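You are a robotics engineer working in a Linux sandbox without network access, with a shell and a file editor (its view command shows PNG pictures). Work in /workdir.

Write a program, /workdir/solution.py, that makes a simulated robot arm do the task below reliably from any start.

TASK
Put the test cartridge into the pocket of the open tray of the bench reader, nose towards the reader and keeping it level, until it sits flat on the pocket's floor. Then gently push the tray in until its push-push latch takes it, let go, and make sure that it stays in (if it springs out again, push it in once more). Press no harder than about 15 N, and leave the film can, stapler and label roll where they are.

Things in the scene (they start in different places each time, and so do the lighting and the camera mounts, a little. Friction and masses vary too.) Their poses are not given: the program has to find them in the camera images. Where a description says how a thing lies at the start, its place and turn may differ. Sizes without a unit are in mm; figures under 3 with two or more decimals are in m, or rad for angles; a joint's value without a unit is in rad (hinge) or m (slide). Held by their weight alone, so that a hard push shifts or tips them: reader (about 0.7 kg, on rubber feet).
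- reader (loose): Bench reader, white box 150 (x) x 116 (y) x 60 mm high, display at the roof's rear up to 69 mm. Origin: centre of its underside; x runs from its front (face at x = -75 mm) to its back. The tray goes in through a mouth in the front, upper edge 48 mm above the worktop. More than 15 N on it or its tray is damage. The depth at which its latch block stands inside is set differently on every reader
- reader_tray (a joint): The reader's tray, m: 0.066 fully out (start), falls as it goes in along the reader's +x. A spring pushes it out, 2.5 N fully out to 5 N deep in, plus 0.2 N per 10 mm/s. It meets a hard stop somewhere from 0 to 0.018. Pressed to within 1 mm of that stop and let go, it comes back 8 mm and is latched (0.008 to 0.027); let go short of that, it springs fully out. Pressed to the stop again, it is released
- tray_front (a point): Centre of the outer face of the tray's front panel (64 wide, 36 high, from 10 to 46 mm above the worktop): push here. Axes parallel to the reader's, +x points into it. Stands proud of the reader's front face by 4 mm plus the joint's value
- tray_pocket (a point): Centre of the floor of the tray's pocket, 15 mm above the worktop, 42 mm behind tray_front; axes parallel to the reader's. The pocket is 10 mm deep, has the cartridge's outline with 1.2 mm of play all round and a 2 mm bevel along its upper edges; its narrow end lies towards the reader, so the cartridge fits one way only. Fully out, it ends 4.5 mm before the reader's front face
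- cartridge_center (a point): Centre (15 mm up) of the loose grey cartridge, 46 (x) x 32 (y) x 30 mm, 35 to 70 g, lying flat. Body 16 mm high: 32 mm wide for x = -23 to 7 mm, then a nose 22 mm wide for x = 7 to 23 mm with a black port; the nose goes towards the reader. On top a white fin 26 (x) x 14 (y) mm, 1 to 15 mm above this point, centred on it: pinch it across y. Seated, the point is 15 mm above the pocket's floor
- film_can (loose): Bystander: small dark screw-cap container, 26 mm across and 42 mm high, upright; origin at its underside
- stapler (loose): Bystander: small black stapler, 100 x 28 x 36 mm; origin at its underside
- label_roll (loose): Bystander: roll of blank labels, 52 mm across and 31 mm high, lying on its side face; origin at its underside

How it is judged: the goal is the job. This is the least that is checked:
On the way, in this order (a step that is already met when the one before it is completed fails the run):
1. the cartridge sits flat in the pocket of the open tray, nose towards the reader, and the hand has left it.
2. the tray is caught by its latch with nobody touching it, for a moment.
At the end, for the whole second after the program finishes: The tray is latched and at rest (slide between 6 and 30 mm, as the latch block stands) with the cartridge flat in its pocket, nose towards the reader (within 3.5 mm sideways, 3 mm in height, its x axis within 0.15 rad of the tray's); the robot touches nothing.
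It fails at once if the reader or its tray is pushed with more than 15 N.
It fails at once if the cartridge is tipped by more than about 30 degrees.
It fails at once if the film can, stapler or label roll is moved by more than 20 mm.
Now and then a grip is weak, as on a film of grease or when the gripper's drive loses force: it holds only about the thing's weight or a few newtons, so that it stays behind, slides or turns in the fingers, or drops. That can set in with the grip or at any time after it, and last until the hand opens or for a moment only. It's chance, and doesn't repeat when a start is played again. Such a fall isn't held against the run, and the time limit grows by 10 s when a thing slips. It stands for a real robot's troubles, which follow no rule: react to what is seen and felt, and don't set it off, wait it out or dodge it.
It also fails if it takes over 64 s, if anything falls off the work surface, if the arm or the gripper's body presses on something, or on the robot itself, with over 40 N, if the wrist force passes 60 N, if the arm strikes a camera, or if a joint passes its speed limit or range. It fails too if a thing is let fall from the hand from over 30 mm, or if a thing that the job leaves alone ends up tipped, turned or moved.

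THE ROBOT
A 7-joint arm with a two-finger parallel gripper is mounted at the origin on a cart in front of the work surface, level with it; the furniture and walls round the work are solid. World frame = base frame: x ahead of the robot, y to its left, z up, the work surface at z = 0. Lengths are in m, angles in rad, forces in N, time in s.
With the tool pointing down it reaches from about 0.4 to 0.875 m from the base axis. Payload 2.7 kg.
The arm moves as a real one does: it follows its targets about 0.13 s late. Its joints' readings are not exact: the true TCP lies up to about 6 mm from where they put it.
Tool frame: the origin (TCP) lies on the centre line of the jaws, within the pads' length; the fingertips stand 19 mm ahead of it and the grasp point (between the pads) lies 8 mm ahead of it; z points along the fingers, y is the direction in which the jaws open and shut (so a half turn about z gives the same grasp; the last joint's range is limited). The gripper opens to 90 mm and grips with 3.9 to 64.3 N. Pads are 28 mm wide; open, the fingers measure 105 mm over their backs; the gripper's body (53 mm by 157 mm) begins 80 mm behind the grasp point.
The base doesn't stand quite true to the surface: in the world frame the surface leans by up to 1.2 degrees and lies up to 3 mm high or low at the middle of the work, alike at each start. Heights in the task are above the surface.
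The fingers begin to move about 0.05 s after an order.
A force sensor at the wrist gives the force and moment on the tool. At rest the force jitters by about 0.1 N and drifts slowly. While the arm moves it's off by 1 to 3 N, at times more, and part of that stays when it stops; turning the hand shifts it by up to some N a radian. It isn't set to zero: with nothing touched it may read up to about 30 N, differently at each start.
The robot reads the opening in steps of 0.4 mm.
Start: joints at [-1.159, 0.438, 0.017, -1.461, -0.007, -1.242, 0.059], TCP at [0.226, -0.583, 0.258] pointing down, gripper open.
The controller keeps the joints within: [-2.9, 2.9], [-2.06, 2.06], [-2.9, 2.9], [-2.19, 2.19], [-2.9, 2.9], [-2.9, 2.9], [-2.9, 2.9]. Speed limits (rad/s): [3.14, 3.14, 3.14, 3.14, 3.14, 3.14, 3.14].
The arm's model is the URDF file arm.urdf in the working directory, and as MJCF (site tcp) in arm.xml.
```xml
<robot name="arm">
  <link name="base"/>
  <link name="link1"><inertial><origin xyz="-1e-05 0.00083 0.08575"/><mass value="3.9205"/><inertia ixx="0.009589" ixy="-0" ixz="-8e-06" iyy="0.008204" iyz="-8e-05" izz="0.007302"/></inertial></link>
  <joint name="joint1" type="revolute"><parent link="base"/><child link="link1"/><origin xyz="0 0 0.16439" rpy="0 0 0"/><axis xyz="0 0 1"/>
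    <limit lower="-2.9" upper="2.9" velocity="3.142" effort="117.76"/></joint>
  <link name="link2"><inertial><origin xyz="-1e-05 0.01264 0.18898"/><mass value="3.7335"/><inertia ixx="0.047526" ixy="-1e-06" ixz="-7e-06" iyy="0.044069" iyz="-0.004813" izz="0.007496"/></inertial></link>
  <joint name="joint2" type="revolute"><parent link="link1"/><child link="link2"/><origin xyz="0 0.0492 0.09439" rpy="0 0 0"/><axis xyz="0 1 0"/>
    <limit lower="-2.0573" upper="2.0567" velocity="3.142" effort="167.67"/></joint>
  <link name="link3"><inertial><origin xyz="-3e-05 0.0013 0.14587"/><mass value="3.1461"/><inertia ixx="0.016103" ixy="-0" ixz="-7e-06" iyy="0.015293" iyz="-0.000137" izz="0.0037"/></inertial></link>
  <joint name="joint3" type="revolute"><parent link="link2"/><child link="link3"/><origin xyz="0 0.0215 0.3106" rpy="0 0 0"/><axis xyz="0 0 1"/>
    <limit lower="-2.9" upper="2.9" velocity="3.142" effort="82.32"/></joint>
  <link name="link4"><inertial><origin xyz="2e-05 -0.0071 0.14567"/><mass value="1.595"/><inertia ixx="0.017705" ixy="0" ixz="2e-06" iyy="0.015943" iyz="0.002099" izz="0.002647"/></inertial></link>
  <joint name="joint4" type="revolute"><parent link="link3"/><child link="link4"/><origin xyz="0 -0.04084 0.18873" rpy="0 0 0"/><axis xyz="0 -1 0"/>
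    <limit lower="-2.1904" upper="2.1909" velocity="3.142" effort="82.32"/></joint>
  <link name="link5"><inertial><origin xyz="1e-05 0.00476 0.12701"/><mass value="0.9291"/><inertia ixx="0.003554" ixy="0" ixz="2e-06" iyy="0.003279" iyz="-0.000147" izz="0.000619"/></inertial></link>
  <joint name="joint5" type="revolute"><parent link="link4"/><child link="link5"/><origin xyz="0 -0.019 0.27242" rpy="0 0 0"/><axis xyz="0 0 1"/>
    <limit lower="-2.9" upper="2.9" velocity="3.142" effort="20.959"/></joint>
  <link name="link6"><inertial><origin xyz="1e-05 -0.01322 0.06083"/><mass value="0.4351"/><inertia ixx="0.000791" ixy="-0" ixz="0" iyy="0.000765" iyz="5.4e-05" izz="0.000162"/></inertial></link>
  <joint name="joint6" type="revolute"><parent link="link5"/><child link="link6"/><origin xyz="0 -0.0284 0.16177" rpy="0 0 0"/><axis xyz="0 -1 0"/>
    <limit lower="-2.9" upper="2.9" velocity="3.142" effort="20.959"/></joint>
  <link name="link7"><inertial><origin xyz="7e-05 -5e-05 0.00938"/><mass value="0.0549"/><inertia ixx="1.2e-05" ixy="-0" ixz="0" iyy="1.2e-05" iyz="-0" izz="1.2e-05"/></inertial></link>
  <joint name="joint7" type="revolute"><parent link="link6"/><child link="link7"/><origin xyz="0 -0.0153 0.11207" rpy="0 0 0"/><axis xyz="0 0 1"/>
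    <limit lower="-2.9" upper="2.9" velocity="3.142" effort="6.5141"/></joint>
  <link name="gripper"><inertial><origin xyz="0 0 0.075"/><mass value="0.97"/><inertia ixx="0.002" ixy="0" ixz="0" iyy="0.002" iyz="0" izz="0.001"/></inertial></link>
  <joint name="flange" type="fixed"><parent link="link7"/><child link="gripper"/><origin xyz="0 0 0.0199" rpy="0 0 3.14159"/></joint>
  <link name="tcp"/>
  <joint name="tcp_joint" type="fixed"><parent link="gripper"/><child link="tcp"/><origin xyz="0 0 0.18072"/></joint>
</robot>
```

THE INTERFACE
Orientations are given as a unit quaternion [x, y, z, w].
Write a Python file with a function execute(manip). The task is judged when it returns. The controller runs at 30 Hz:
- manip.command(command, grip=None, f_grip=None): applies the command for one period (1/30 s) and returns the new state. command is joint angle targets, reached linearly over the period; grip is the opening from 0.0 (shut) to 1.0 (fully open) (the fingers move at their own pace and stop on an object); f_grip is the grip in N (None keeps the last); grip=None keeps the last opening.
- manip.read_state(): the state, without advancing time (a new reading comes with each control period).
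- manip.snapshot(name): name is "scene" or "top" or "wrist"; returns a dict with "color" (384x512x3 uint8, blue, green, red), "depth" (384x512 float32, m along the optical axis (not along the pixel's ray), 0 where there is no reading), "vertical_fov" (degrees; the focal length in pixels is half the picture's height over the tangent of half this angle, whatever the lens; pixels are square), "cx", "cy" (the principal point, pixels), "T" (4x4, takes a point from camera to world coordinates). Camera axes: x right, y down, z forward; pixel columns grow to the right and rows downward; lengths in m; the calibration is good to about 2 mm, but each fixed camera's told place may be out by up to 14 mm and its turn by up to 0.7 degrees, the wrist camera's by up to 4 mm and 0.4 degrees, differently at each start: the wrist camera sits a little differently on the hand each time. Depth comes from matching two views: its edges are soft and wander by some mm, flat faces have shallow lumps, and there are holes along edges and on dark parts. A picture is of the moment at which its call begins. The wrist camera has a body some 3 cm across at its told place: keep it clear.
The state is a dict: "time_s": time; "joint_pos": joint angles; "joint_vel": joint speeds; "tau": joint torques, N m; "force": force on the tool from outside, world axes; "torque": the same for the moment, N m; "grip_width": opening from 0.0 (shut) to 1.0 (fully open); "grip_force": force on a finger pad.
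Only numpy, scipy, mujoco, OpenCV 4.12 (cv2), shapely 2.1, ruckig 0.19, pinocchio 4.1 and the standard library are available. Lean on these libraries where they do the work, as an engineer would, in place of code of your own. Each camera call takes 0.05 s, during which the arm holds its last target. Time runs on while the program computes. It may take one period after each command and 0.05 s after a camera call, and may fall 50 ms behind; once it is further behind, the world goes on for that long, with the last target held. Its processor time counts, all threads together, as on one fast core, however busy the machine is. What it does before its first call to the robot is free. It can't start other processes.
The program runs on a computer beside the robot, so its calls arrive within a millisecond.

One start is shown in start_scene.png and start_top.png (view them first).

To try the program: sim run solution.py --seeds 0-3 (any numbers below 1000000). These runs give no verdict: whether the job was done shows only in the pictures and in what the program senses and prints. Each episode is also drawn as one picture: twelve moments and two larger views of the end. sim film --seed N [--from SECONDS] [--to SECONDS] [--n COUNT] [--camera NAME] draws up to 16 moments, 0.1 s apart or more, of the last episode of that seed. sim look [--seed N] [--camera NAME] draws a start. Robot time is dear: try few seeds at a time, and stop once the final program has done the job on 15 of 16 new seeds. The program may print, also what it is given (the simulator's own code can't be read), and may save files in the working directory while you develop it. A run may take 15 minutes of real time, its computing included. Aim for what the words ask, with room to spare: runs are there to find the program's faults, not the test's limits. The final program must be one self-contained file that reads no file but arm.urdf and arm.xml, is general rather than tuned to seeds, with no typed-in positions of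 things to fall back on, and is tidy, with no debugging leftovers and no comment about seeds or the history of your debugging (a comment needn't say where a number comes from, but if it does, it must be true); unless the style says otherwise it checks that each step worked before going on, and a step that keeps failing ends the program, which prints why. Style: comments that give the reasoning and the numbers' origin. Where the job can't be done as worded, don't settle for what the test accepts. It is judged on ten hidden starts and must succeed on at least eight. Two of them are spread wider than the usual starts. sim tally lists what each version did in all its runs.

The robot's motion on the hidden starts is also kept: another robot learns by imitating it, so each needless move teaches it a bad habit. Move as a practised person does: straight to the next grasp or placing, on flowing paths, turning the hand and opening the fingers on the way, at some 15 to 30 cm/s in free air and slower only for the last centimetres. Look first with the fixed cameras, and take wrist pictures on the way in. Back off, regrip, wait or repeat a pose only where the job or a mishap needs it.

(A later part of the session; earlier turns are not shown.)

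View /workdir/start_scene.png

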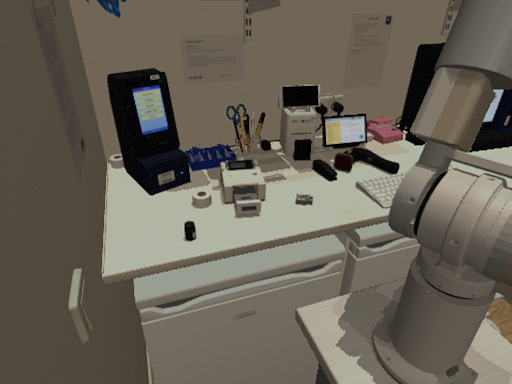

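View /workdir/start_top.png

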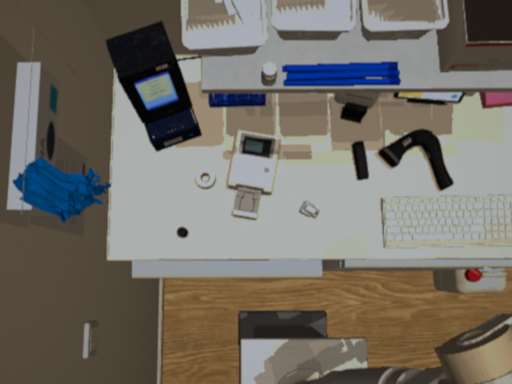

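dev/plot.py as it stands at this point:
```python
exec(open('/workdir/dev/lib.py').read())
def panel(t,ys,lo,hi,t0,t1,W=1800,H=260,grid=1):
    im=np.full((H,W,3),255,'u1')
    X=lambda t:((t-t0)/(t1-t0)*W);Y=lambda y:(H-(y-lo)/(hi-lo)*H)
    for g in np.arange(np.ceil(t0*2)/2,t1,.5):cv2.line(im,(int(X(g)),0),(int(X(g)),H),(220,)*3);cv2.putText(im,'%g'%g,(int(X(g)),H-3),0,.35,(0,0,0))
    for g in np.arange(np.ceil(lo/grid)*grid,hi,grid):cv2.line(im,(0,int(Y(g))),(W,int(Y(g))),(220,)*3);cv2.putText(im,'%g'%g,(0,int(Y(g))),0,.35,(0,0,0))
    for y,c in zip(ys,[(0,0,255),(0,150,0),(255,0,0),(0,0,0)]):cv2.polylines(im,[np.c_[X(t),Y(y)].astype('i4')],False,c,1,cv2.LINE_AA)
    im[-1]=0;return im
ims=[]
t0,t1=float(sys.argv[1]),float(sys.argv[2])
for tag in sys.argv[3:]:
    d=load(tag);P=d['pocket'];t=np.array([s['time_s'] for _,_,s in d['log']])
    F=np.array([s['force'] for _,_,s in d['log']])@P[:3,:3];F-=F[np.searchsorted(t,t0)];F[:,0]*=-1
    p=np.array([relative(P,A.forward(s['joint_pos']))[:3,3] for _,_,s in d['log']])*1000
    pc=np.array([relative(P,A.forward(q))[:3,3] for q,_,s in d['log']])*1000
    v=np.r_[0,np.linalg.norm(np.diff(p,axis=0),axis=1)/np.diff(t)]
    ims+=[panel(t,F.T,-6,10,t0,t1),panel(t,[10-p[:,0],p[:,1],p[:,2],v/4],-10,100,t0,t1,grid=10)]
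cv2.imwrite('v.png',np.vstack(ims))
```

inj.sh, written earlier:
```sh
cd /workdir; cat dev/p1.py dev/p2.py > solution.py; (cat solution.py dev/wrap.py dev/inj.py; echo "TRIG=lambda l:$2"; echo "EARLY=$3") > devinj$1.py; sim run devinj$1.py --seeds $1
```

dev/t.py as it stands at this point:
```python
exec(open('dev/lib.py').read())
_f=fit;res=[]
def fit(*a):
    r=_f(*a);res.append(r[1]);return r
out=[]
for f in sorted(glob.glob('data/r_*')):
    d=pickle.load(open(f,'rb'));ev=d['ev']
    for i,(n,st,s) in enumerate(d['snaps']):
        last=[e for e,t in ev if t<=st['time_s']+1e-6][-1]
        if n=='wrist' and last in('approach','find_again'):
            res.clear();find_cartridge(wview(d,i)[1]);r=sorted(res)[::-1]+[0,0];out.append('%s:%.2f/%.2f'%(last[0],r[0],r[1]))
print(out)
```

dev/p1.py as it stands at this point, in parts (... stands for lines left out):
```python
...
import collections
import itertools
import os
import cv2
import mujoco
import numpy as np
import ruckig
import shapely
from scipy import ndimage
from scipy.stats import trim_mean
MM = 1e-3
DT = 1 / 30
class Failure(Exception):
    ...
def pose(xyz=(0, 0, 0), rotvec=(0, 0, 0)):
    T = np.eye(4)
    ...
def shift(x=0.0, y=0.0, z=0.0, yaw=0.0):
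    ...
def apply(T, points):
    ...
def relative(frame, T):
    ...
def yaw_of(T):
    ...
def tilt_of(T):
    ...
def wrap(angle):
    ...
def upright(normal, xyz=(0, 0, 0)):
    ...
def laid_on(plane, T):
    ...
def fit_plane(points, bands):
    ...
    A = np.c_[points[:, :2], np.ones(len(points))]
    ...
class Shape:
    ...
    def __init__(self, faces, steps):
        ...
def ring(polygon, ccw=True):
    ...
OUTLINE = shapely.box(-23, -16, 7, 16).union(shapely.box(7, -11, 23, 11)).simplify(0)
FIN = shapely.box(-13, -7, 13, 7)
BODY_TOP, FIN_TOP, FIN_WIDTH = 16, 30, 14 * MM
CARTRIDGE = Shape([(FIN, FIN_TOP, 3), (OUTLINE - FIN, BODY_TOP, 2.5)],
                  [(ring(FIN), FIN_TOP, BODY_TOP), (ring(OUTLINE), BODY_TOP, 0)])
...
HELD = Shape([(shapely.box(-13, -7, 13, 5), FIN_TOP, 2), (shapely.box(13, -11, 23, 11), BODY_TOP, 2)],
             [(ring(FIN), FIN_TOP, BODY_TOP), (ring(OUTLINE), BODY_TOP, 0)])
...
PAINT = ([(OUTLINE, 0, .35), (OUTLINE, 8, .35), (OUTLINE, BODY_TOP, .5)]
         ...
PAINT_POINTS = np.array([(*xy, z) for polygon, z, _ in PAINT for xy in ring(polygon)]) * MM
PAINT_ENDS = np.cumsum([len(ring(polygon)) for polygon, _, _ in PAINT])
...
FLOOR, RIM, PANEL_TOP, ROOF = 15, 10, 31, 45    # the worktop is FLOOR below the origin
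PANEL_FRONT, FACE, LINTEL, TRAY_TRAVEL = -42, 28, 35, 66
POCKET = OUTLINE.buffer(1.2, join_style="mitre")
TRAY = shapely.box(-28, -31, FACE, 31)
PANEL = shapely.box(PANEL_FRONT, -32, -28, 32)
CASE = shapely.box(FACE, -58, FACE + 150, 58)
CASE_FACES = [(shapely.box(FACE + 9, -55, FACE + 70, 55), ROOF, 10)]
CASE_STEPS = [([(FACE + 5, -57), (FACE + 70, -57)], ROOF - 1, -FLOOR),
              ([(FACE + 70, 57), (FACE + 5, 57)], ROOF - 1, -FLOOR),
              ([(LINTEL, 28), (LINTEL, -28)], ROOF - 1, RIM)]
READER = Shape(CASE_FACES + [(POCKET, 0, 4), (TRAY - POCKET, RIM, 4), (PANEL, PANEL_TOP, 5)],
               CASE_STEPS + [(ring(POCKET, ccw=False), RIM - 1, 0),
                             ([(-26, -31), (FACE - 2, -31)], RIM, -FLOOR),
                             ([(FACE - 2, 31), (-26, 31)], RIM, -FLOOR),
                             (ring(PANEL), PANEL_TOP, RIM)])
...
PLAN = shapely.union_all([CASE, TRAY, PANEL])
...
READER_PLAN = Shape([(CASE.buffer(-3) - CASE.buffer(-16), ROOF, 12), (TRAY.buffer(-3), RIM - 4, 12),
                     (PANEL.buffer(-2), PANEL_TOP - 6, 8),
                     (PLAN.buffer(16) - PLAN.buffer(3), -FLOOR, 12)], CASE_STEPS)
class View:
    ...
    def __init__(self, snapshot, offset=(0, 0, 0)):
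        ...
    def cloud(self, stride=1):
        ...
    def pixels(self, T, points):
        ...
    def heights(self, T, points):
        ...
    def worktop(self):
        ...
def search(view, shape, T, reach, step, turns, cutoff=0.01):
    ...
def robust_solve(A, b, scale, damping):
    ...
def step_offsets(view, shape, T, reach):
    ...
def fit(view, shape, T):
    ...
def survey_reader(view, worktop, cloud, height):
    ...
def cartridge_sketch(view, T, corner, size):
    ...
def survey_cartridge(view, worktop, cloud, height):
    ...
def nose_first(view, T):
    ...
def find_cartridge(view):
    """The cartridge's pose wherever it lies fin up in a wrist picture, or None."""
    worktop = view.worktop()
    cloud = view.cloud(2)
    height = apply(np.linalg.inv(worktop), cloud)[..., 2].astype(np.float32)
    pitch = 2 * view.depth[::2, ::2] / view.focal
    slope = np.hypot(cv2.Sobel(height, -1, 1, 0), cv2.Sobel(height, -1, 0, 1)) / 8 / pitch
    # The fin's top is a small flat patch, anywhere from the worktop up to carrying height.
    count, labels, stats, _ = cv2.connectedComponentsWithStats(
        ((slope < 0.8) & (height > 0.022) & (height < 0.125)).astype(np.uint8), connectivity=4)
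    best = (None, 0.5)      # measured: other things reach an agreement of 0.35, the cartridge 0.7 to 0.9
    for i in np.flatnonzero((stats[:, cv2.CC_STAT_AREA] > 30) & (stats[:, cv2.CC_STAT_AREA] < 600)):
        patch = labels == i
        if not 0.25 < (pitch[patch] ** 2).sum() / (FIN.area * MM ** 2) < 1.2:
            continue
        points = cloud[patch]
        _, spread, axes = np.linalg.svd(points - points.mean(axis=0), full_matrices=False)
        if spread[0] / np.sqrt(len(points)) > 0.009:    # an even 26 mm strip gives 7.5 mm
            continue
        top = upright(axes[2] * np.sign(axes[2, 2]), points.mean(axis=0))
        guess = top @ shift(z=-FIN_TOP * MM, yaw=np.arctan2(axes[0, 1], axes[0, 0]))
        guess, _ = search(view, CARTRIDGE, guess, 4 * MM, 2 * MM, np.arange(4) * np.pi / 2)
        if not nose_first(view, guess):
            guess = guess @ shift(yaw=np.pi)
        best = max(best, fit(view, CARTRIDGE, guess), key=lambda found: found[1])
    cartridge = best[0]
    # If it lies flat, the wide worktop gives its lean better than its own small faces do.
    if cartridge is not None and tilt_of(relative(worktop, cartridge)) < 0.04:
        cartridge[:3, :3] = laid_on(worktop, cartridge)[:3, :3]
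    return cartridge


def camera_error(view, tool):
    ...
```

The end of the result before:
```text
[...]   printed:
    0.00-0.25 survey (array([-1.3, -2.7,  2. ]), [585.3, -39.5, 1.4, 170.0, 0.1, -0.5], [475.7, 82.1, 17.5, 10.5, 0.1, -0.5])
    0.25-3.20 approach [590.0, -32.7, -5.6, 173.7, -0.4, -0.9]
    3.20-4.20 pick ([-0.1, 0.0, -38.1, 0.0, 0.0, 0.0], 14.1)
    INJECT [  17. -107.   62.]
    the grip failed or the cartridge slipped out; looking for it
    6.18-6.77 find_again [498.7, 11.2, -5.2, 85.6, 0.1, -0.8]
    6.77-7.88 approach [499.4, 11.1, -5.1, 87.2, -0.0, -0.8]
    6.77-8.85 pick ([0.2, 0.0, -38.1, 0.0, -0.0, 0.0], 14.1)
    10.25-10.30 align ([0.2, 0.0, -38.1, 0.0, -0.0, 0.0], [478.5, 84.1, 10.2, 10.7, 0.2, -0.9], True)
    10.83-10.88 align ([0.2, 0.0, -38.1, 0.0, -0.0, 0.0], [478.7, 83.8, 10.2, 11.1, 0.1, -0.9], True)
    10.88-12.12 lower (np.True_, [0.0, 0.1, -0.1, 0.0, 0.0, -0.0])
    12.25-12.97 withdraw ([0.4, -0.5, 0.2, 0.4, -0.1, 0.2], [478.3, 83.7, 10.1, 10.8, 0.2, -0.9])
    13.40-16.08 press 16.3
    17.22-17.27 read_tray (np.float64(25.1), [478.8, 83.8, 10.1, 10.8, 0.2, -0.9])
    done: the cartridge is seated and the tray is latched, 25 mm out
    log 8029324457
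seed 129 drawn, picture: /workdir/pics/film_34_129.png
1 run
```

```bash
cd /workdir; sim film --seed 114 --from 6.8 --to 8.2 --n 12 --camera scene;  python3 -c "
exec(open('dev/lib.py').read())
d=load('7989030729');print([(n,st['time_s']) for n,st,_ in d['snaps']])
im=[d['snaps'][i][2]['color'] for i in range(4,8)]
cv2.imwrite('v.png',np.vstack([np.hstack(im[:2]),np.hstack(im[2:])]))"
```

View /workdir/v.png

```text
picture: /workdir/pics/part_2_114.png
[('wrist', 0.0), ('top', 0.2), ('wrist', 4.5417), ('scene', 5.7917), ('wrist', 9.2417), ('wrist', 10.2583), ('wrist', 11.275), ('wrist', 12.4583)]
```

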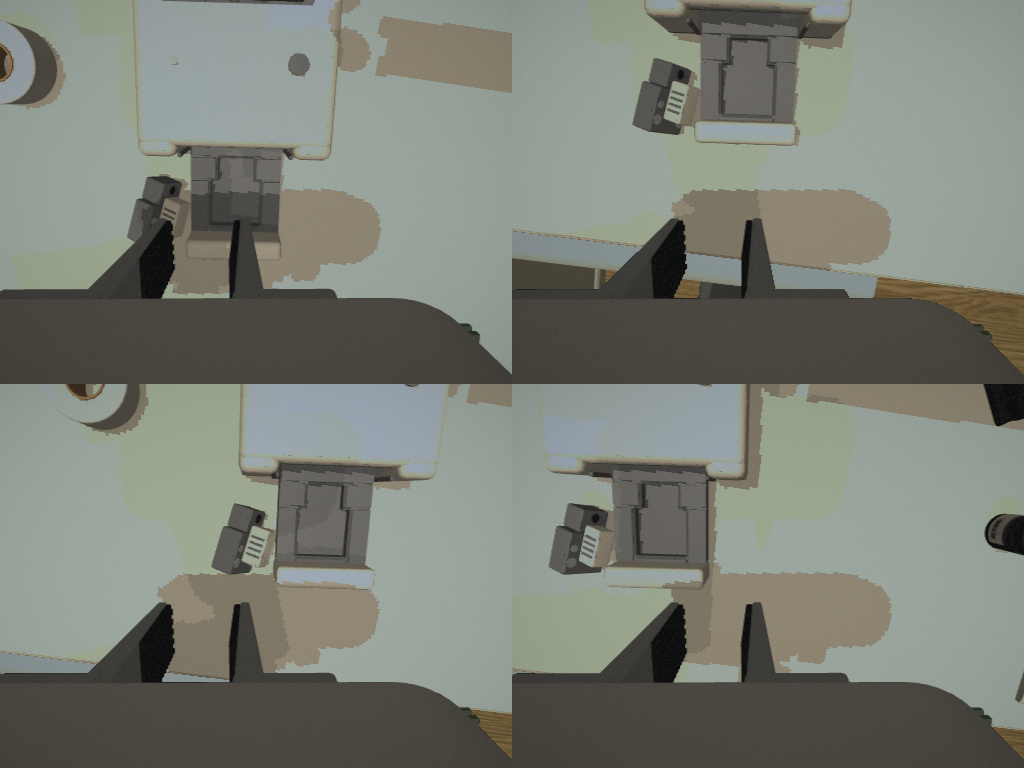

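```bash
cd /workdir; python3 - <<'E'
s=open('dev/p1.py').read()
s=s.replace("best = (None, 0.5)      # measured: other things reach an agreement of 0.35, the cartridge 0.7 to 0.9","best = (None, 0.56)     # measured agreement: 0.6 to 0.9 fin up, up to 0.53 on its side, else 0.4")
open('dev/p1.py','w').write(s)
E
cat >> dev/inj.py <<'E'
_lw=Job.lower
def _lower(self):
    if not _st.get('l'): _st['l']=1;self.pocket=self.pocket@shift(y=.0045)
    return _lw(self)
Job.lower=_lower
E
sh dev/inj.sh 114 False True | tee out.txt; python3 dev/plot.py 8 26 $(grep -o 'log [0-9]*' out.txt | cut -c5-)
```

View /workdir/v.png

```bash
cd /workdir; cat solution.py
```

```text
seed 114: ran (14.68 s)
  peaks (forces smoothed over 0.04 s; joint_speed as a share of its limit): {'wrist_N': 17.94, 'joint_speed': 0.32}
  printed:
    0.00-0.10 survey (array([-1.2, -0.9,  3.2]), [554.2, 380.1, 4.5, 120.0, 0.1, -0.4], [479.4, 69.0, 17.5, 4.4, 0.1, -0.4])
    0.10-4.38 approach [568.6, 399.3, -0.5, 122.3, 0.1, -1.0]
    4.38-5.62 pick ([-0.0, 0.0, -38.5, 0.0, -0.0, 0.0], 14.1)
    8.43-8.48 align ([-0.0, 0.0, -38.5, 0.0, -0.0, 0.0], [487.2, 85.3, 9.2, 6.0, -0.3, -1.0], True)
    9.02-9.07 align ([-0.0, 0.0, -38.5, 0.0, -0.0, 0.0], [487.2, 85.0, 9.4, 5.7, -0.2, -1.0], True)
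    9.73-9.78 align ([-0.0, 0.0, -38.5, 0.0, -0.0, 0.0], [487.3, 85.2, 9.4, 5.7, -0.2, -1.0], True)
    9.07-9.78 lower (np.False_, [-0.1, 3.8, 9.7, -0.0, -0.0, 0.0])
    the cartridge caught on the pocket's edge; lifting it to aim again
    10.38-10.43 align ([-0.0, 0.0, -38.5, 0.0, -0.0, 0.0], [487.6, 85.0, 9.6, 5.8, -0.2, -1.0], True)
    11.13-11.18 align ([-0.0, 0.0, -38.5, 0.0, -0.0, 0.0], [487.5, 85.1, 9.5, 5.7, -0.2, -1.0], True)
    10.43-11.18 lower (np.False_, [2.7, -1.1, 9.5, 0.2, -0.3, 0.1])
    the cartridge caught on the pocket's edge; lifting it to aim again
    11.78-11.83 align ([-0.0, 0.0, -38.5, 0.0, -0.0, 0.0], [487.9, 84.7, 9.4, 5.8, -0.2, -1.0], True)
    12.53-12.58 align ([-0.0, 0.0, -38.5, 0.0, -0.0, 0.0], [488.0, 84.6, 9.4, 5.9, -0.2, -1.0], True)
    11.83-12.58 lower (np.False_, [3.5, -0.4, 9.5, -0.0, -0.3, 0.1])
    the cartridge caught on the pocket's edge; lifting it to aim again
    stopped: the cartridge does not go into the pocket
    log 8100262429
seed 114 drawn, picture: /workdir/pics/film_35_114.png
1 run
```

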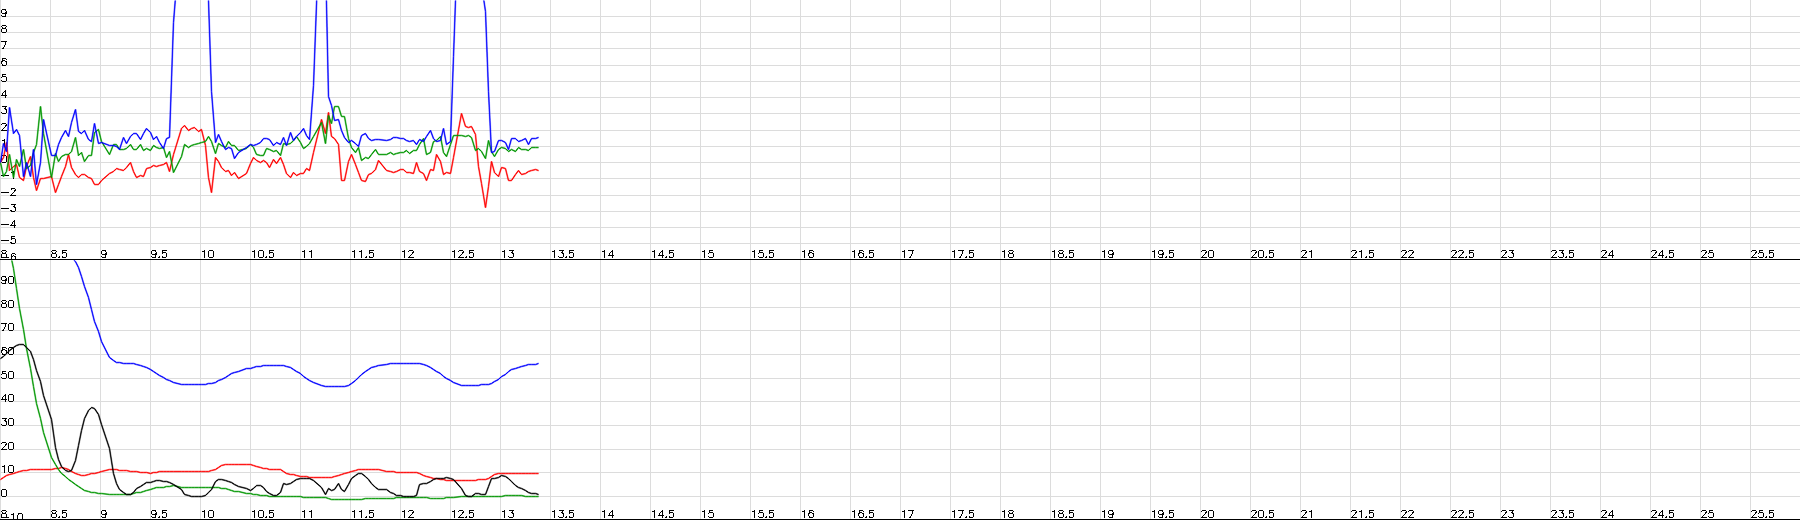

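```text
"""Load the test cartridge into the bench reader's tray and push the tray shut.

The top camera tells roughly where the cartridge and the reader are. On the way
in, shape models are fitted to the wrist camera's depth, which places things
relative to the hand and so cancels most of the arm's own error. The wrist force
tells when the cartridge meets the pocket's floor and the tray its hard stop.

Units are m, rad, N and s; the shape tables are in mm. Poses are 4x4 matrices.
"Given" marks a figure from the task's description, "measured" one that was read
off this robot's own sensors.
"""
import collections
import itertools
import os

import cv2
import mujoco
import numpy as np
import ruckig
import shapely
from scipy import ndimage
from scipy.stats import trim_mean

MM = 1e-3
DT = 1 / 30


class Failure(Exception):
    """A step could not be done; the text says why."""


# ------------------------------------------------------------------ geometry

def pose(xyz=(0, 0, 0), rotvec=(0, 0, 0)):
    T = np.eye(4)
    T[:3, :3] = cv2.Rodrigues(np.array(rotvec, float))[0]
    T[:3, 3] = xyz
    return T


def shift(x=0.0, y=0.0, z=0.0, yaw=0.0):
    return pose((x, y, z), (0, 0, yaw))


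def apply(T, points):
    return cv2.transform(points.reshape(1, -1, 3), T[:3]).reshape(points.shape)


def relative(frame, T):
    return np.linalg.inv(frame) @ T


def yaw_of(T):
    return np.arctan2(T[1, 0], T[0, 0])


def tilt_of(T):
    return np.arccos(np.clip(T[2, 2], -1, 1))


def wrap(angle):
    return (angle + np.pi) % (2 * np.pi) - np.pi


def upright(normal, xyz=(0, 0, 0)):
    """The frame at xyz that leans the shortest way from the vertical to normal."""
    axis = np.cross((0, 0, 1), normal)
    return pose(xyz, axis / np.sinc(np.arctan2(np.linalg.norm(axis), normal[2]) / np.pi)
                / np.linalg.norm(normal))


def laid_on(plane, T):
    """T set down flat on a plane, keeping its place and turn."""
    local = relative(plane, T)
    return plane @ shift(local[0, 3], local[1, 3], 0, yaw_of(local))


def fit_plane(points, bands):
    """A frame on the plane through the points, leaving out those beyond each band in turn."""
    A = np.c_[points[:, :2], np.ones(len(points))]
    c = np.array([0, 0, np.median(points[:, 2])])
    for band in bands:
        near = abs(A @ c - points[:, 2]) < band
        c = np.linalg.lstsq(A[near], points[near, 2], rcond=None)[0]
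    return upright((-c[0], -c[1], 1), (0, 0, c[2]))


# -------------------------------------------------------------- shape models

class Shape:
    """A thing as seen from above: sample points on its level faces and along its steps.

    faces: (polygon, height, sample spacing). steps: (polyline with the high side on its
    left, upper height, lower height). All in mm.
    """

    def __init__(self, faces, steps):
        points = []
        for polygon, z, spacing in faces:
            inner = polygon.buffer(-2)          # depth is blurred over some 2 mm at a step
            x0, y0, x1, y1 = inner.bounds
            x, y = np.meshgrid(np.linspace(x0 + .1, x1 - .1, int((x1 - x0) / spacing) + 2),
                               np.linspace(y0 + .1, y1 - .1, int((y1 - y0) / spacing) + 2))
            inside = shapely.contains_xy(inner, x, y)
            points.append(np.c_[x[inside], y[inside], np.full(inside.sum(), z)])
        self.points = np.vstack(points) * MM
        rows = []
        for line, upper, lower in steps:
            for a, b in zip(np.array(line[:-1], float), np.array(line[1:], float)):
                length = np.linalg.norm(b - a)
                d = (b - a) / length
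                for s in np.arange(2, length - 1.9, 2):
                    rows.append([*(a + s * d) * MM, d[1], -d[0], upper * MM, lower * MM])
        rows = np.array(rows)
        self.edge, self.normal = rows[:, :2], rows[:, 2:4]
        self.upper, self.lower = rows[:, 4], rows[:, 5]


def ring(polygon, ccw=True):
    return list(shapely.geometry.polygon.orient(polygon, 1 if ccw else -1).exterior.coords)


# The cartridge (given), from the centre of its underside.
OUTLINE = shapely.box(-23, -16, 7, 16).union(shapely.box(7, -11, 23, 11)).simplify(0)
FIN = shapely.box(-13, -7, 13, 7)
BODY_TOP, FIN_TOP, FIN_WIDTH = 16, 30, 14 * MM
CARTRIDGE = Shape([(FIN, FIN_TOP, 3), (OUTLINE - FIN, BODY_TOP, 2.5)],
                  [(ring(FIN), FIN_TOP, BODY_TOP), (ring(OUTLINE), BODY_TOP, 0)])
# What the fingers leave in view when they hold it.
HELD = Shape([(shapely.box(-13, -7, 13, 5), FIN_TOP, 2), (shapely.box(13, -11, 23, 11), BODY_TOP, 2)],
             [(ring(FIN), FIN_TOP, BODY_TOP), (ring(OUTLINE), BODY_TOP, 0)])
# Its colours as layers (outline, height, brightness relative to the worktop), bottom first.
# The shades and the places of the black port and the four white dots are estimated from
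# close pictures.
PAINT = ([(OUTLINE, 0, .35), (OUTLINE, 8, .35), (OUTLINE, BODY_TOP, .5)]
         + [(shapely.Point(x, y).buffer(r, 2), BODY_TOP, shade) for x, y, r, shade in
            ((18, 0, 3, .1), (-14, 11, 3.5, .9), (-14, -11, 3.5, .9),
             (-4, 11, 2.5, .9), (-4, -11, 2.5, .9))]
         + [(FIN, 23, .6), (FIN, FIN_TOP, 1.)])
PAINT_POINTS = np.array([(*xy, z) for polygon, z, _ in PAINT for xy in ring(polygon)]) * MM
PAINT_ENDS = np.cumsum([len(ring(polygon)) for polygon, _, _ in PAINT])

# The reader with its tray out, from the centre of the pocket's floor. Given, except for
# these, measured: the tray is 62 wide, its panel 14 thick, the roof's rounded edges show 1
# inside the case's, and the lintel over the mouth is set back 7 from the front face.
FLOOR, RIM, PANEL_TOP, ROOF = 15, 10, 31, 45    # the worktop is FLOOR below the origin
PANEL_FRONT, FACE, LINTEL, TRAY_TRAVEL = -42, 28, 35, 66
POCKET = OUTLINE.buffer(1.2, join_style="mitre")
TRAY = shapely.box(-28, -31, FACE, 31)
PANEL = shapely.box(PANEL_FRONT, -32, -28, 32)
CASE = shapely.box(FACE, -58, FACE + 150, 58)
CASE_FACES = [(shapely.box(FACE + 9, -55, FACE + 70, 55), ROOF, 10)]
CASE_STEPS = [([(FACE + 5, -57), (FACE + 70, -57)], ROOF - 1, -FLOOR),
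              ([(FACE + 70, 57), (FACE + 5, 57)], ROOF - 1, -FLOOR),
              ([(LINTEL, 28), (LINTEL, -28)], ROOF - 1, RIM)]
READER = Shape(CASE_FACES + [(POCKET, 0, 4), (TRAY - POCKET, RIM, 4), (PANEL, PANEL_TOP, 5)],
               CASE_STEPS + [(ring(POCKET, ccw=False), RIM - 1, 0),
                             ([(-26, -31), (FACE - 2, -31)], RIM, -FLOOR),
                             ([(FACE - 2, 31), (-26, 31)], RIM, -FLOOR),
                             (ring(PANEL), PANEL_TOP, RIM)])
# For the distant top camera: the whole plan, with a strip of bare worktop round it.
PLAN = shapely.union_all([CASE, TRAY, PANEL])
# Its depth is blurred over some 8 mm, which flattens the pocket and the panel.
READER_PLAN = Shape([(CASE.buffer(-3) - CASE.buffer(-16), ROOF, 12), (TRAY.buffer(-3), RIM - 4, 12),
                     (PANEL.buffer(-2), PANEL_TOP - 6, 8),
                     (PLAN.buffer(16) - PLAN.buffer(3), -FLOOR, 12)], CASE_STEPS)


# ------------------------------------------------------------------ pictures

class View:
    """One snapshot; offset (world axes) corrects the camera's told place."""

    def __init__(self, snapshot, offset=(0, 0, 0)):
        self.color = snapshot["color"]
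        self.T = shift(*offset) @ snapshot["T"]
        self.focal = self.color.shape[0] / 2 / np.tan(np.radians(snapshot["vertical_fov"]) / 2)
        self.centre = np.array([snapshot["cx"], snapshot["cy"]])
        # The thin holes along steps are filled from both sides, which keeps the step in place.
        depth = snapshot["depth"]
        weight = cv2.blur((depth > 0).astype(np.float32), (5, 5))
        filled = cv2.blur(depth, (5, 5)) / np.where(weight > 0.3, weight, np.nan)
        self.depth = np.where(depth > 0, depth, filled).astype(np.float32)

    def cloud(self, stride=1):
        """World points of every stride-th pixel; NaN where there is no depth."""
        depth = self.depth[::stride, ::stride]
        v, u = np.indices(depth.shape) * stride
        rays = np.dstack([(u - self.centre[0]) / self.focal, (v - self.centre[1]) / self.focal,
                          np.ones(depth.shape)])
        return apply(self.T, rays * depth[..., None])

    def pixels(self, T, points):
        local = apply(relative(self.T, T), points)
        return local[..., :2] / local[..., 2:] * self.focal + self.centre, local[..., 2]

    def heights(self, T, points):
        """Height, in frame T, of what the camera sees when it looks at each point of T."""
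        uv, expected = self.pixels(T, points)
        seen = ndimage.map_coordinates(self.depth, np.moveaxis(uv[..., ::-1], -1, 0),
                                       order=1, cval=np.nan)
        eye = relative(T, self.T)[2, 3]
        return eye + (points[..., 2] - eye) * seen / expected

    def worktop(self):
        points = self.cloud(8).reshape(-1, 3)
        # 40 mm covers the surface's lean and the worst told camera pose.
        return fit_plane(points[abs(points[:, 2]) < 0.04], (0.012, 0.006, 0.004, 0.003))


def search(view, shape, T, reach, step, turns, cutoff=0.01):
    """Best of a grid of shifts and turns of T, and its mean height misfit up to the cutoff."""
    grid = np.arange(-reach, reach + step / 2, step)
    shifts = np.array([(x, y, 0) for x in grid for y in grid])
    points = shape.points[::1 + len(shape.points) // 200] + shifts[:, None]
    best = (T, np.inf)
    for turn in turns:
        turned = T @ shift(yaw=turn)
        misfit = np.fmin(abs(view.heights(turned, points) - points[..., 2]), cutoff).mean(axis=1)
        if misfit.min() < best[1]:
            best = (turned @ shift(*shifts[misfit.argmin()]), misfit.min())
    return best


def robust_solve(A, b, scale, damping):
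    """Least squares with Cauchy weights; damping holds what the data leave open."""
    x = np.zeros(A.shape[1])
    for spread in (4 * scale, 2 * scale, scale):
        weighted = A.T / (1 + ((A @ x - b) / spread) ** 2)
        x = np.linalg.solve(weighted @ A + np.diag(damping), weighted @ b)
    return x


def step_offsets(view, shape, T, reach):
    """How far outwards of each sample of the shape's steps the depth shows it (NaN: unseen)."""
    eye = relative(T, view.T)[:3, 3]
    facing = ((eye[:2] - shape.edge) * shape.normal).sum(axis=1) > 0
    t = np.linspace(-reach - 3 * MM, reach + 3 * MM, 41)
    xy = shape.edge[:, None] + t[:, None] * shape.normal[:, None]
    z = view.heights(T, np.dstack([xy, np.repeat(shape.upper[:, None], len(t), 1)]))
    # A step is where the height, level with the upper face 2.5 mm before, falls fastest.
    k = int(round(2.5 * MM / (t[1] - t[0])))
    before, after = z[:, :-2 * k], z[:, 2 * k:]
    fall = z[:, k - 1:-k - 1] - z[:, k + 1:len(t) - k + 1]
    usable = (abs(before - shape.upper[:, None]) < 3.5 * MM) & (before - after > 4 * MM)
    i = np.where(usable, np.nan_to_num(fall), 0).argmax(axis=1)
    rows = np.arange(len(i))
    high, low = before[rows, i], np.minimum(after[rows, i], before[rows, i] - MM)
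    # The blur is symmetric, so the area under the profile places the half-way crossing.
    window = z[rows[:, None], i[:, None] + np.arange(2 * k + 1)]
    share = np.clip((window - low[:, None]) / (high - low)[:, None], 0, 1)
    crossing = t[i] + (share.sum(axis=1) - 0.5) * (t[1] - t[0])
    # That ray grazes the upper edge of a wall that faces away, but meets one that faces
    # the camera half-way down.
    level = np.where(facing, np.maximum((high + low) / 2, shape.lower), shape.upper)
    eye_out = ((eye[:2] - shape.edge) * shape.normal).sum(axis=1)
    offset = eye_out + (crossing - eye_out) * (eye[2] - level) / (eye[2] - shape.upper)
    return np.where(usable[rows, i], offset, np.nan)


def fit(view, shape, T):
    """Refine a pose that is good to some 5 mm: faces give height and lean, steps place and turn.

    Also returns the share of the faces' points that agree with the depth within 2 mm.
    """
    x, y, z = shape.points.T
    face_rows = np.c_[np.ones(len(x)), y, -x]
    edge_rows = np.c_[shape.normal, shape.edge[:, 0] * shape.normal[:, 1]
                      - shape.edge[:, 1] * shape.normal[:, 0]]
    damping = (0.3, 1e-4, 1e-4), (0.3, 0.3, 1e-4)
    for reach in (6 * MM, 4 * MM, 2.5 * MM, 2 * MM):
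        misfit = view.heights(T, shape.points) - z
        seen = abs(misfit) < reach + MM
        dz, roll, pitch = robust_solve(face_rows[seen], misfit[seen], 0.5 * MM, damping[0])
        T = T @ pose((0, 0, dz), (roll, pitch, 0))
        offset = step_offsets(view, shape, T, reach)
        seen = np.isfinite(offset)
        dx, dy, turn = robust_solve(edge_rows[seen], offset[seen], 0.8 * MM, damping[1])
        T = T @ shift(dx, dy, 0, turn)
    return T, np.mean(abs(view.heights(T, shape.points) - z) < 2 * MM)


# ---------------------------------------------------------------- top camera

def survey_reader(view, worktop, cloud, height):
    """The pocket's rough pose: the roof-high patch that best matches the reader's plan."""
    pixel_area = (view.T[2, 3] / view.focal) ** 2
    count, labels, stats, _ = cv2.connectedComponentsWithStats(
        ((height > 0.047) & (height < 0.08)).astype(np.uint8))
    best = (None, 0.013)    # measured: a true match gives 7 to 9 mm, a turned one 13 or more
    for i in range(1, count):
        if not 0.5 < stats[i, cv2.CC_STAT_AREA] * pixel_area / (CASE.area * MM ** 2) < 1.8:
            continue
        centre, _, angle = cv2.minAreaRect(cloud[labels == i][:, :2].astype(np.float32))
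        for quarter in range(4):
            middle = laid_on(worktop, shift(*centre, 0, np.radians(angle + 90 * quarter)))
            guess = middle @ shift(-CASE.centroid.x * MM, 0, FLOOR * MM)
            best = min(best, search(view, READER_PLAN, guess, 8 * MM, 4 * MM, (-.04, 0, .04), 0.03),
                       key=lambda found: found[1])
    if best[0] is None:
        raise Failure("the top camera shows no reader with an open tray")
    return best[0]


def cartridge_sketch(view, T, corner, size):
    """How the cartridge at T would look in a patch of the picture, as log brightness."""
    fine = 4
    canvas = np.ones((size * fine, size * fine), np.float32)
    uv, _ = view.pixels(T, PAINT_POINTS)
    uv = np.round(((uv - corner + .5) * fine - .5) * 16).astype(np.int32)
    for outline, (_, _, shade) in zip(np.split(uv, PAINT_ENDS[:-1]), PAINT):
        cv2.fillPoly(canvas, [outline], shade, shift=4)
    sketch = cv2.resize(canvas, (size, size), interpolation=cv2.INTER_AREA)
    return np.log(cv2.GaussianBlur(sketch, (0, 0), 0.7))


def survey_cartridge(view, worktop, cloud, height):
    """Rough poses of the small bumps on the worktop that look like the cartridge, best first.

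    From this far the depth only shows a bump; the colour picture tells it from the film
    can and the roll, and shows where the nose is.
    """
    smooth = cv2.GaussianBlur(np.nan_to_num(height).astype(np.float32), (0, 0), 2.5)
    peaks = (smooth == cv2.dilate(smooth, np.ones((11, 11)))) & (smooth > 0.011) & (smooth < 0.036)
< truncated lines 325-744 >
...re the hand is, then a little way round about."""
        arm = self.arm
        arm.opening = OPEN
        hand = arm.hand()
        self.rise()
        above = shift(z=arm.goal()[2] - hand[2, 3]) @ hand
        for x, y in ((0, 0), (-0.08, 0), (-0.04, 0.06), (-0.04, -0.06)):
            if x or y:
                spot = under_shelf(above @ shift(x, y))
                spot[1, 3] = min(spot[1, 3], WALL - 0.11)
                spot[:2, 3] *= max(1, 0.38 / np.hypot(*spot[:2, 3]))    # within the arm's reach
                arm.move(spot, TRAVEL, posture=arm.posture(spot, keep=True))
            arm.run(leave=-0.1)
            cartridge = find_cartridge(self.look())
            if cartridge is not None:
                return cartridge
        raise Failure("the cartridge is lost, or does not lie fin up")

    def pick(self, cartridge):
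        """Grip the fin. Raises Slipped if the fingers meet something or close on nothing."""
        arm = self.arm
        if tilt_of(cartridge) > np.radians(30):
            raise Failure("the cartridge lies tipped over")
        # Only a small correction can be made while coming down; else get over it first.
        grasp = grasp_of(cartridge)
        turn, _ = arm.posture(grasp, keep=True)
        if np.hypot(*(grasp[:2, 3] - arm.goal()[:2])) > 0.04 or abs(turn - arm.goal()[3]) > 0.35:
            self.rise()
            cartridge = self.approach(cartridge)
            if cartridge is None:
                raise Slipped
            grasp = grasp_of(cartridge)
        left = arm.goal()[2] - grasp[2, 3]
        arm.move(shift(z=left) @ grasp, SHORT, posture=arm.posture(grasp, keep=True))
        arm.move(grasp, SHORT, 0.35)
        if arm.run(until=lambda: arm.force_rise(grasp[:3, 2]) > 6):
            arm.stop_at_contact()
            raise Slipped
        # Gripping before the lagging hand has arrived would press the cartridge down.
        arm.run(leave=-0.3, until=lambda: relative(grasp, arm.hand())[2, 3] < 0.7 * MM)
        arm.opening, arm.grip_force = 0.0, GRIP_FORCE
        widths = [arm.width()]

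        def shut():
            widths.append(arm.width())
            return len(widths) > 3 and widths[-4] < FIN_WIDTH + 5 * MM and np.ptp(widths[-3:]) < 0.2 * MM

        if not arm.run(leave=-1.5, until=shut) or abs(arm.width() - FIN_WIDTH) > 2.5 * MM:
            raise Slipped
        self.held = as_pinched(relative(arm.hand(), cartridge))

    def lost(self):
        return self.arm.width() < FIN_WIDTH - 4 * MM

    def carry_on(self, leave):
        if self.arm.run(leave, until=self.lost):
            self.arm.brake()
            raise Slipped

    def over_pocket(self, height, x=0.0):
        """The hand's pose that holds the cartridge level, `height` above the pocket's floor."""
        return self.pocket @ shift(x, 0, height) @ np.linalg.inv(self.held)

    def align(self):
        """Measure the pocket and the cartridge in the fingers in the same picture."""
        hand, view = self.arm.hand(), self.look()
        held = find_held(view, hand, self.held)
        # The picture before the grasp showed all of it and is the better measure, unless it has moved.
        if held is not None:
            moved = relative(self.held, held)
            if np.linalg.norm(moved[:3, 3]) > 1.8 * MM or tilt_of(moved) > 0.04:
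                self.held = held
        pocket = find_pocket(view, self.pocket, self.pocket_is_rough)
        if pocket is not None:
            self.pocket, self.pocket_is_rough = pocket, False
        return pocket is not None

    def before_panel(self, slide, lean=0.0):
        """The hand's pose with its fingers' edges on the panel of a tray standing out by `slide`.

        The fingertips are level with the panel's middle, 28 mm above the worktop, which puts the
        TCP level with its top edge. The hand may lean over the reader about that edge.
        """
        edge = ((PANEL_FRONT + TRAY_TRAVEL) * MM - slide, 0, (28 - FLOOR) * MM + FINGERTIP)
        return self.pocket @ pose(edge, (0, lean, 0)) @ shift(x=-FINGER_EDGE)

    def fingers_at(self):
        """Where the fingers' edges are: as a value of the tray's joint, and their height error."""
        x, _, z = (relative(self.before_panel(0), self.arm.hand()) @ shift(x=FINGER_EDGE))[:3, 3]
        return FINGER_EDGE - x, z

    def place(self):
        """Carry the gripped cartridge to the pocket, set it on the floor and open the fingers."""
        arm = self.arm
        hand = arm.hand()
        # From 10 mm back, the camera sees past the cartridge into the pocket.
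        above = self.over_pocket(CARRY - FLOOR * MM, x=-0.01)
        if np.linalg.norm(relative(self.pocket, hand)[:2, 3]) < 0.04:
            # Off the tray itself it is eased out, as a brisk start swings the hand by some mm.
            arm.move(shift(z=RIM * MM) @ hand, GENTLE)
        arm.move(shift(z=max(above[2, 3] - hand[2, 3], 0.02)) @ hand, SHORT, 0.1)
        # One posture, chosen for the pose nearest the base, serves for placing and pushing.
        self.tray_posture = arm.posture(self.before_panel(RUN_UP))
        # From beside the reader it goes round the corner: a fall onto an edge would overturn it.
        x, y = relative(self.pocket, hand)[:2, 3]
        corner = (self.pocket @ shift(-0.02, y))[:2, 3] if x > 0 and abs(y) > 0.06 else None
        arm.move(above, TRAVEL, 0.4, self.tray_posture, corner)
        self.carry_on(leave=0.2)
        if not self.align():
            self.carry_on(leave=-LAG)
            self.pocket_is_rough = True
            if not self.align():
                raise Failure("the wrist camera does not show the tray's pocket")
        arm.move(self.over_pocket(CARRY - FLOOR * MM), SHORT)
        arm.move(self.over_pocket((RIM + 8) * MM), SHORT, 0.35)
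        self.carry_on(leave=0.1)
        for _ in range(3):
            self.align()
            if self.lower():
                arm.opening = OPEN - 4 * MM
                arm.run(leave=-1.0, until=lambda: arm.width() > FIN_WIDTH + 4 * MM)
                return
            print("the cartridge caught on the pocket's edge; lifting it to aim again")
            arm.move(self.over_pocket((RIM + 8) * MM), GENTLE)
            self.carry_on(leave=-LAG)
        raise Failure("the cartridge does not go into the pocket")

    def lower(self):
        """Lower the cartridge until it bears on something; True if that is the pocket's floor."""
        arm, up = self.arm, self.pocket[:3, 2]
        arm.move(self.over_pocket((RIM + 8) * MM), SHORT)
        # A contact builds up some 10 N per mm (measured), hence 7 mm/s for the touch-down.
        arm.move(self.over_pocket(2 * MM), (0.022, 0.3, 3.0), 0.2)
        arm.move(self.over_pocket(-3 * MM), (0.007, 0.3, 3.0), 0.15)

        def height():
            return relative(self.pocket, arm.hand() @ self.held)[2, 3]

        def touches():
            # Above the rim the arm is still braking, which the sensor shows as up to 3 N.
            return arm.force_rise(up) > (2.0 if height() < (RIM + 1) * MM else 4.5)

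        if arm.run(leave=-LAG, until=lambda: self.lost() or touches()):
            arm.stop_at_contact()
        if self.lost():
            raise Slipped
        if height() > 2.5 * MM:
            # It stopped early: on the rim, or else it has slid down in the fingers.
            self.align()
        return height() < 2.5 * MM

    def is_seated(self, cartridge):
        """Within the pocket's play, plus about 1 mm of measuring error."""
        local = relative(self.pocket, cartridge)
        return (np.hypot(*local[:2, 3]) < 3 * MM and abs(local[2, 3]) < 2 * MM
                and abs(yaw_of(local)) < 0.12 and tilt_of(local) < 0.06)

    def withdraw(self):
        """Lift off the fin and set out for the panel; returns the cartridge as seen on the way."""
        arm = self.arm
        clear = (PANEL_TOP + 8) * MM + FINGERTIP    # fingertips 8 mm over the panel and the fin
        local = relative(self.pocket, arm.hand())
        arm.move(shift(z=max(clear - local[2, 3], 0)) @ arm.hand(), SHORT)
        front = self.before_panel(RUN_UP)
        arm.move(front @ shift(z=clear - relative(self.pocket, front)[2, 3]), SHORT, 0.25,
                 self.tray_posture)
        arm.run(leave=0.3)
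        view = self.look()
        pocket = find_pocket(view, self.pocket, self.pocket_is_rough)
        if pocket is not None:
            self.pocket, self.pocket_is_rough = pocket, False
        cartridge, agreement = fit(view, CARTRIDGE, self.pocket)
        return cartridge if agreement > 0.55 else find_cartridge(view)

    def load(self, cartridge):
        """Pick and place until the cartridge is seen seated, with the hand clear of it."""
        for _ in range(ATTEMPTS):
            try:
                if not self.is_seated(cartridge):
                    self.pick(cartridge)
                    self.place()
                cartridge = self.withdraw()
                if cartridge is not None and self.is_seated(cartridge):
                    return
                print("the cartridge is not seated; taking it again")
                self.arm.brake()
            except Slipped:
                print("the grip failed or the cartridge slipped out; looking for it")
            cartridge = self.find_again()
        raise Failure(f"the cartridge was not seated in {ATTEMPTS} attempts")

    def load_on_fingers(self):
        """The force from the tray in the pocket's frame: -x is the spring's, +z the downward drag's."""
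        return (self.arm.state["force"] - self.unloaded) @ self.pocket[:3, :3]

    def hold_down(self, drag):
        """Trim the hand's path for one period: drag the panel down by `drag` N, and not sideways.

        The reader's feet slip at about half of their load (measured), which is less than the
        spring needs. The drag plants them, whereas the slightest lift lets the reader slide.
        """
        slide, height = self.fingers_at()
        _, sideways, down = self.load_on_fingers()
        # Less drag while the tray is far out, where it has the leverage to tip the reader.
        short = np.interp(slide, (0.03, 0.06), (drag, 3.5)) - down
        # In mm/s, with gains low enough for a 10 N/mm contact and the arm's lag. After a
        # reversal the hand rises out of a sag at about 1 mm/s (measured); that is offset.
        sink = short * (0.8 if short > 0 else 0.3) + np.interp(slide, (0.025, 0.045), (0, 1.2))
        sink = np.clip(sink, -1, 3 if height > -12 * MM else 0)     # stay on the panel
        trim = np.array([0, np.clip(0.3 * sideways, -1, 1), -sink]) * MM * DT
        self.arm.base[:3] += self.pocket[:3, :3] @ trim

    def press(self, firmness, drag, lean):
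        """Push the open tray to its hard stop.

        The stop shows as a rise in force of 1 to 2 N before the reader's feet slip. Should that
        go unfelt, the camera sees the reader begin to move.
        """
        arm = self.arm
        # Briskly as far as there can be no stop, then creeping until it is met.
        arm.move(self.before_panel(CREEP_FROM, lean), (0.035, 0.3, 3.0), 0.1)
        arm.move(self.before_panel(-0.04, lean), (0.008, 0.3, 3.0), 0.2)
        arm.run(until=lambda: self.fingers_at()[0] < (TRAY_TRAVEL + 2) * MM)
        self.unloaded = np.median(np.array(arm.forces)[-7:], axis=0)
        ticks, shoves = itertools.count(), []

        def reader_moves():
            if next(ticks) % 6 == 0:
                lintel = front_edge(self.look(), self.pocket, ROOF)
                if lintel is not None:
                    shoves.append(lintel - LINTEL * MM)
            # The edge's reading scatters by about 0.2 mm (measured).
            return len(shoves) > 1 and shoves[-1] - np.median(shoves[:-1]) > firmness * MM

        def stopped():
            self.hold_down(drag)
            slide = self.fingers_at()[0]
            past_any_stop = slide + (shoves[0] if shoves else 0) < -4 * MM
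            if past_any_stop or np.linalg.norm(self.load_on_fingers()) > FORCE_LIMIT:
                return True
            return slide < CREEP_FROM and (arm.force_rise(-self.pocket[:3, 0]) > firmness * 1.2
                                           or reader_moves())

        arm.run(until=stopped)
        arm.stop_at_contact()

    def back_off(self, distance, limits, dwell):
        """Let the tray come out, still holding it down for as long as it bears on the fingers."""
        def follow():
            if self.load_on_fingers()[0] < -1.5:
                self.hold_down(3.5)

        back = self.pocket[:3, :3] @ (-distance, 0, -3 * MM)
        self.arm.move(shift(*back) @ self.arm.hand(), limits)
        self.arm.run(leave=-dwell, until=follow)

    def read_tray(self):
        """How far the tray stands out of the reader; also follows the reader if it has moved."""
        for _ in range(3):
            view = self.look()
            panel, roof = (front_edge(view, self.pocket, level) for level in (PANEL_TOP, ROOF))
            if panel is not None and roof is not None:
                self.pocket = self.pocket @ shift(x=roof - LINTEL * MM)
                # Measured with the tray fully out: the two edges are 76 mm apart.
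                return roof - panel - (76 - TRAY_TRAVEL) * MM
            self.arm.run(leave=-0.1)
        raise Failure("the wrist camera does not show whether the tray stays in")

    def shut_tray(self):
        """Push the tray in with the shut fingers, let go, and see that it stays."""
        arm = self.arm
        arm.opening = 0.0
        # A push that ended too soon is repeated with higher thresholds and more drag. Leaning
        # the fingers over the panel's edge gives more drag than their friction alone can.
        for firmness, drag, lean in ((1.0, 5.0, 0.0), (1.5, 6.0, 0.15), (2.2, 6.5, 0.15)):
            arm.move(self.before_panel(RUN_UP, lean), SHORT, 0.3)
            arm.run(leave=0.1)
            self.press(firmness, drag, lean)
            # Latched, the tray comes back 8 mm and stays; if not, it follows the fingers.
            self.back_off(22 * MM, GENTLE, dwell=0.4)
            slide = self.read_tray()
            if self.fingers_at()[0] - slide > 7 * MM and slide < 31 * MM:
                return slide
            print("the latch did not take the tray; pushing again")
            self.back_off(RUN_UP - self.fingers_at()[0], SHORT, dwell=0.0)
        raise Failure("the tray does not stay in")


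def execute(manip):
    cv2.setNumThreads(1)    # all threads' time counts against the control period
    model = mujoco.MjModel.from_xml_path(os.path.join(os.path.dirname(__file__), "arm.xml"))
    job = Job(manip, model)
    try:
        job.load(job.first_sight(job.survey()))
        slide = job.shut_tray()
        print(f"done: the cartridge is seated and the tray is latched, {slide / MM:.0f} mm out")
    except Failure as why:
        job.arm.brake()
        print("stopped:", why)
```

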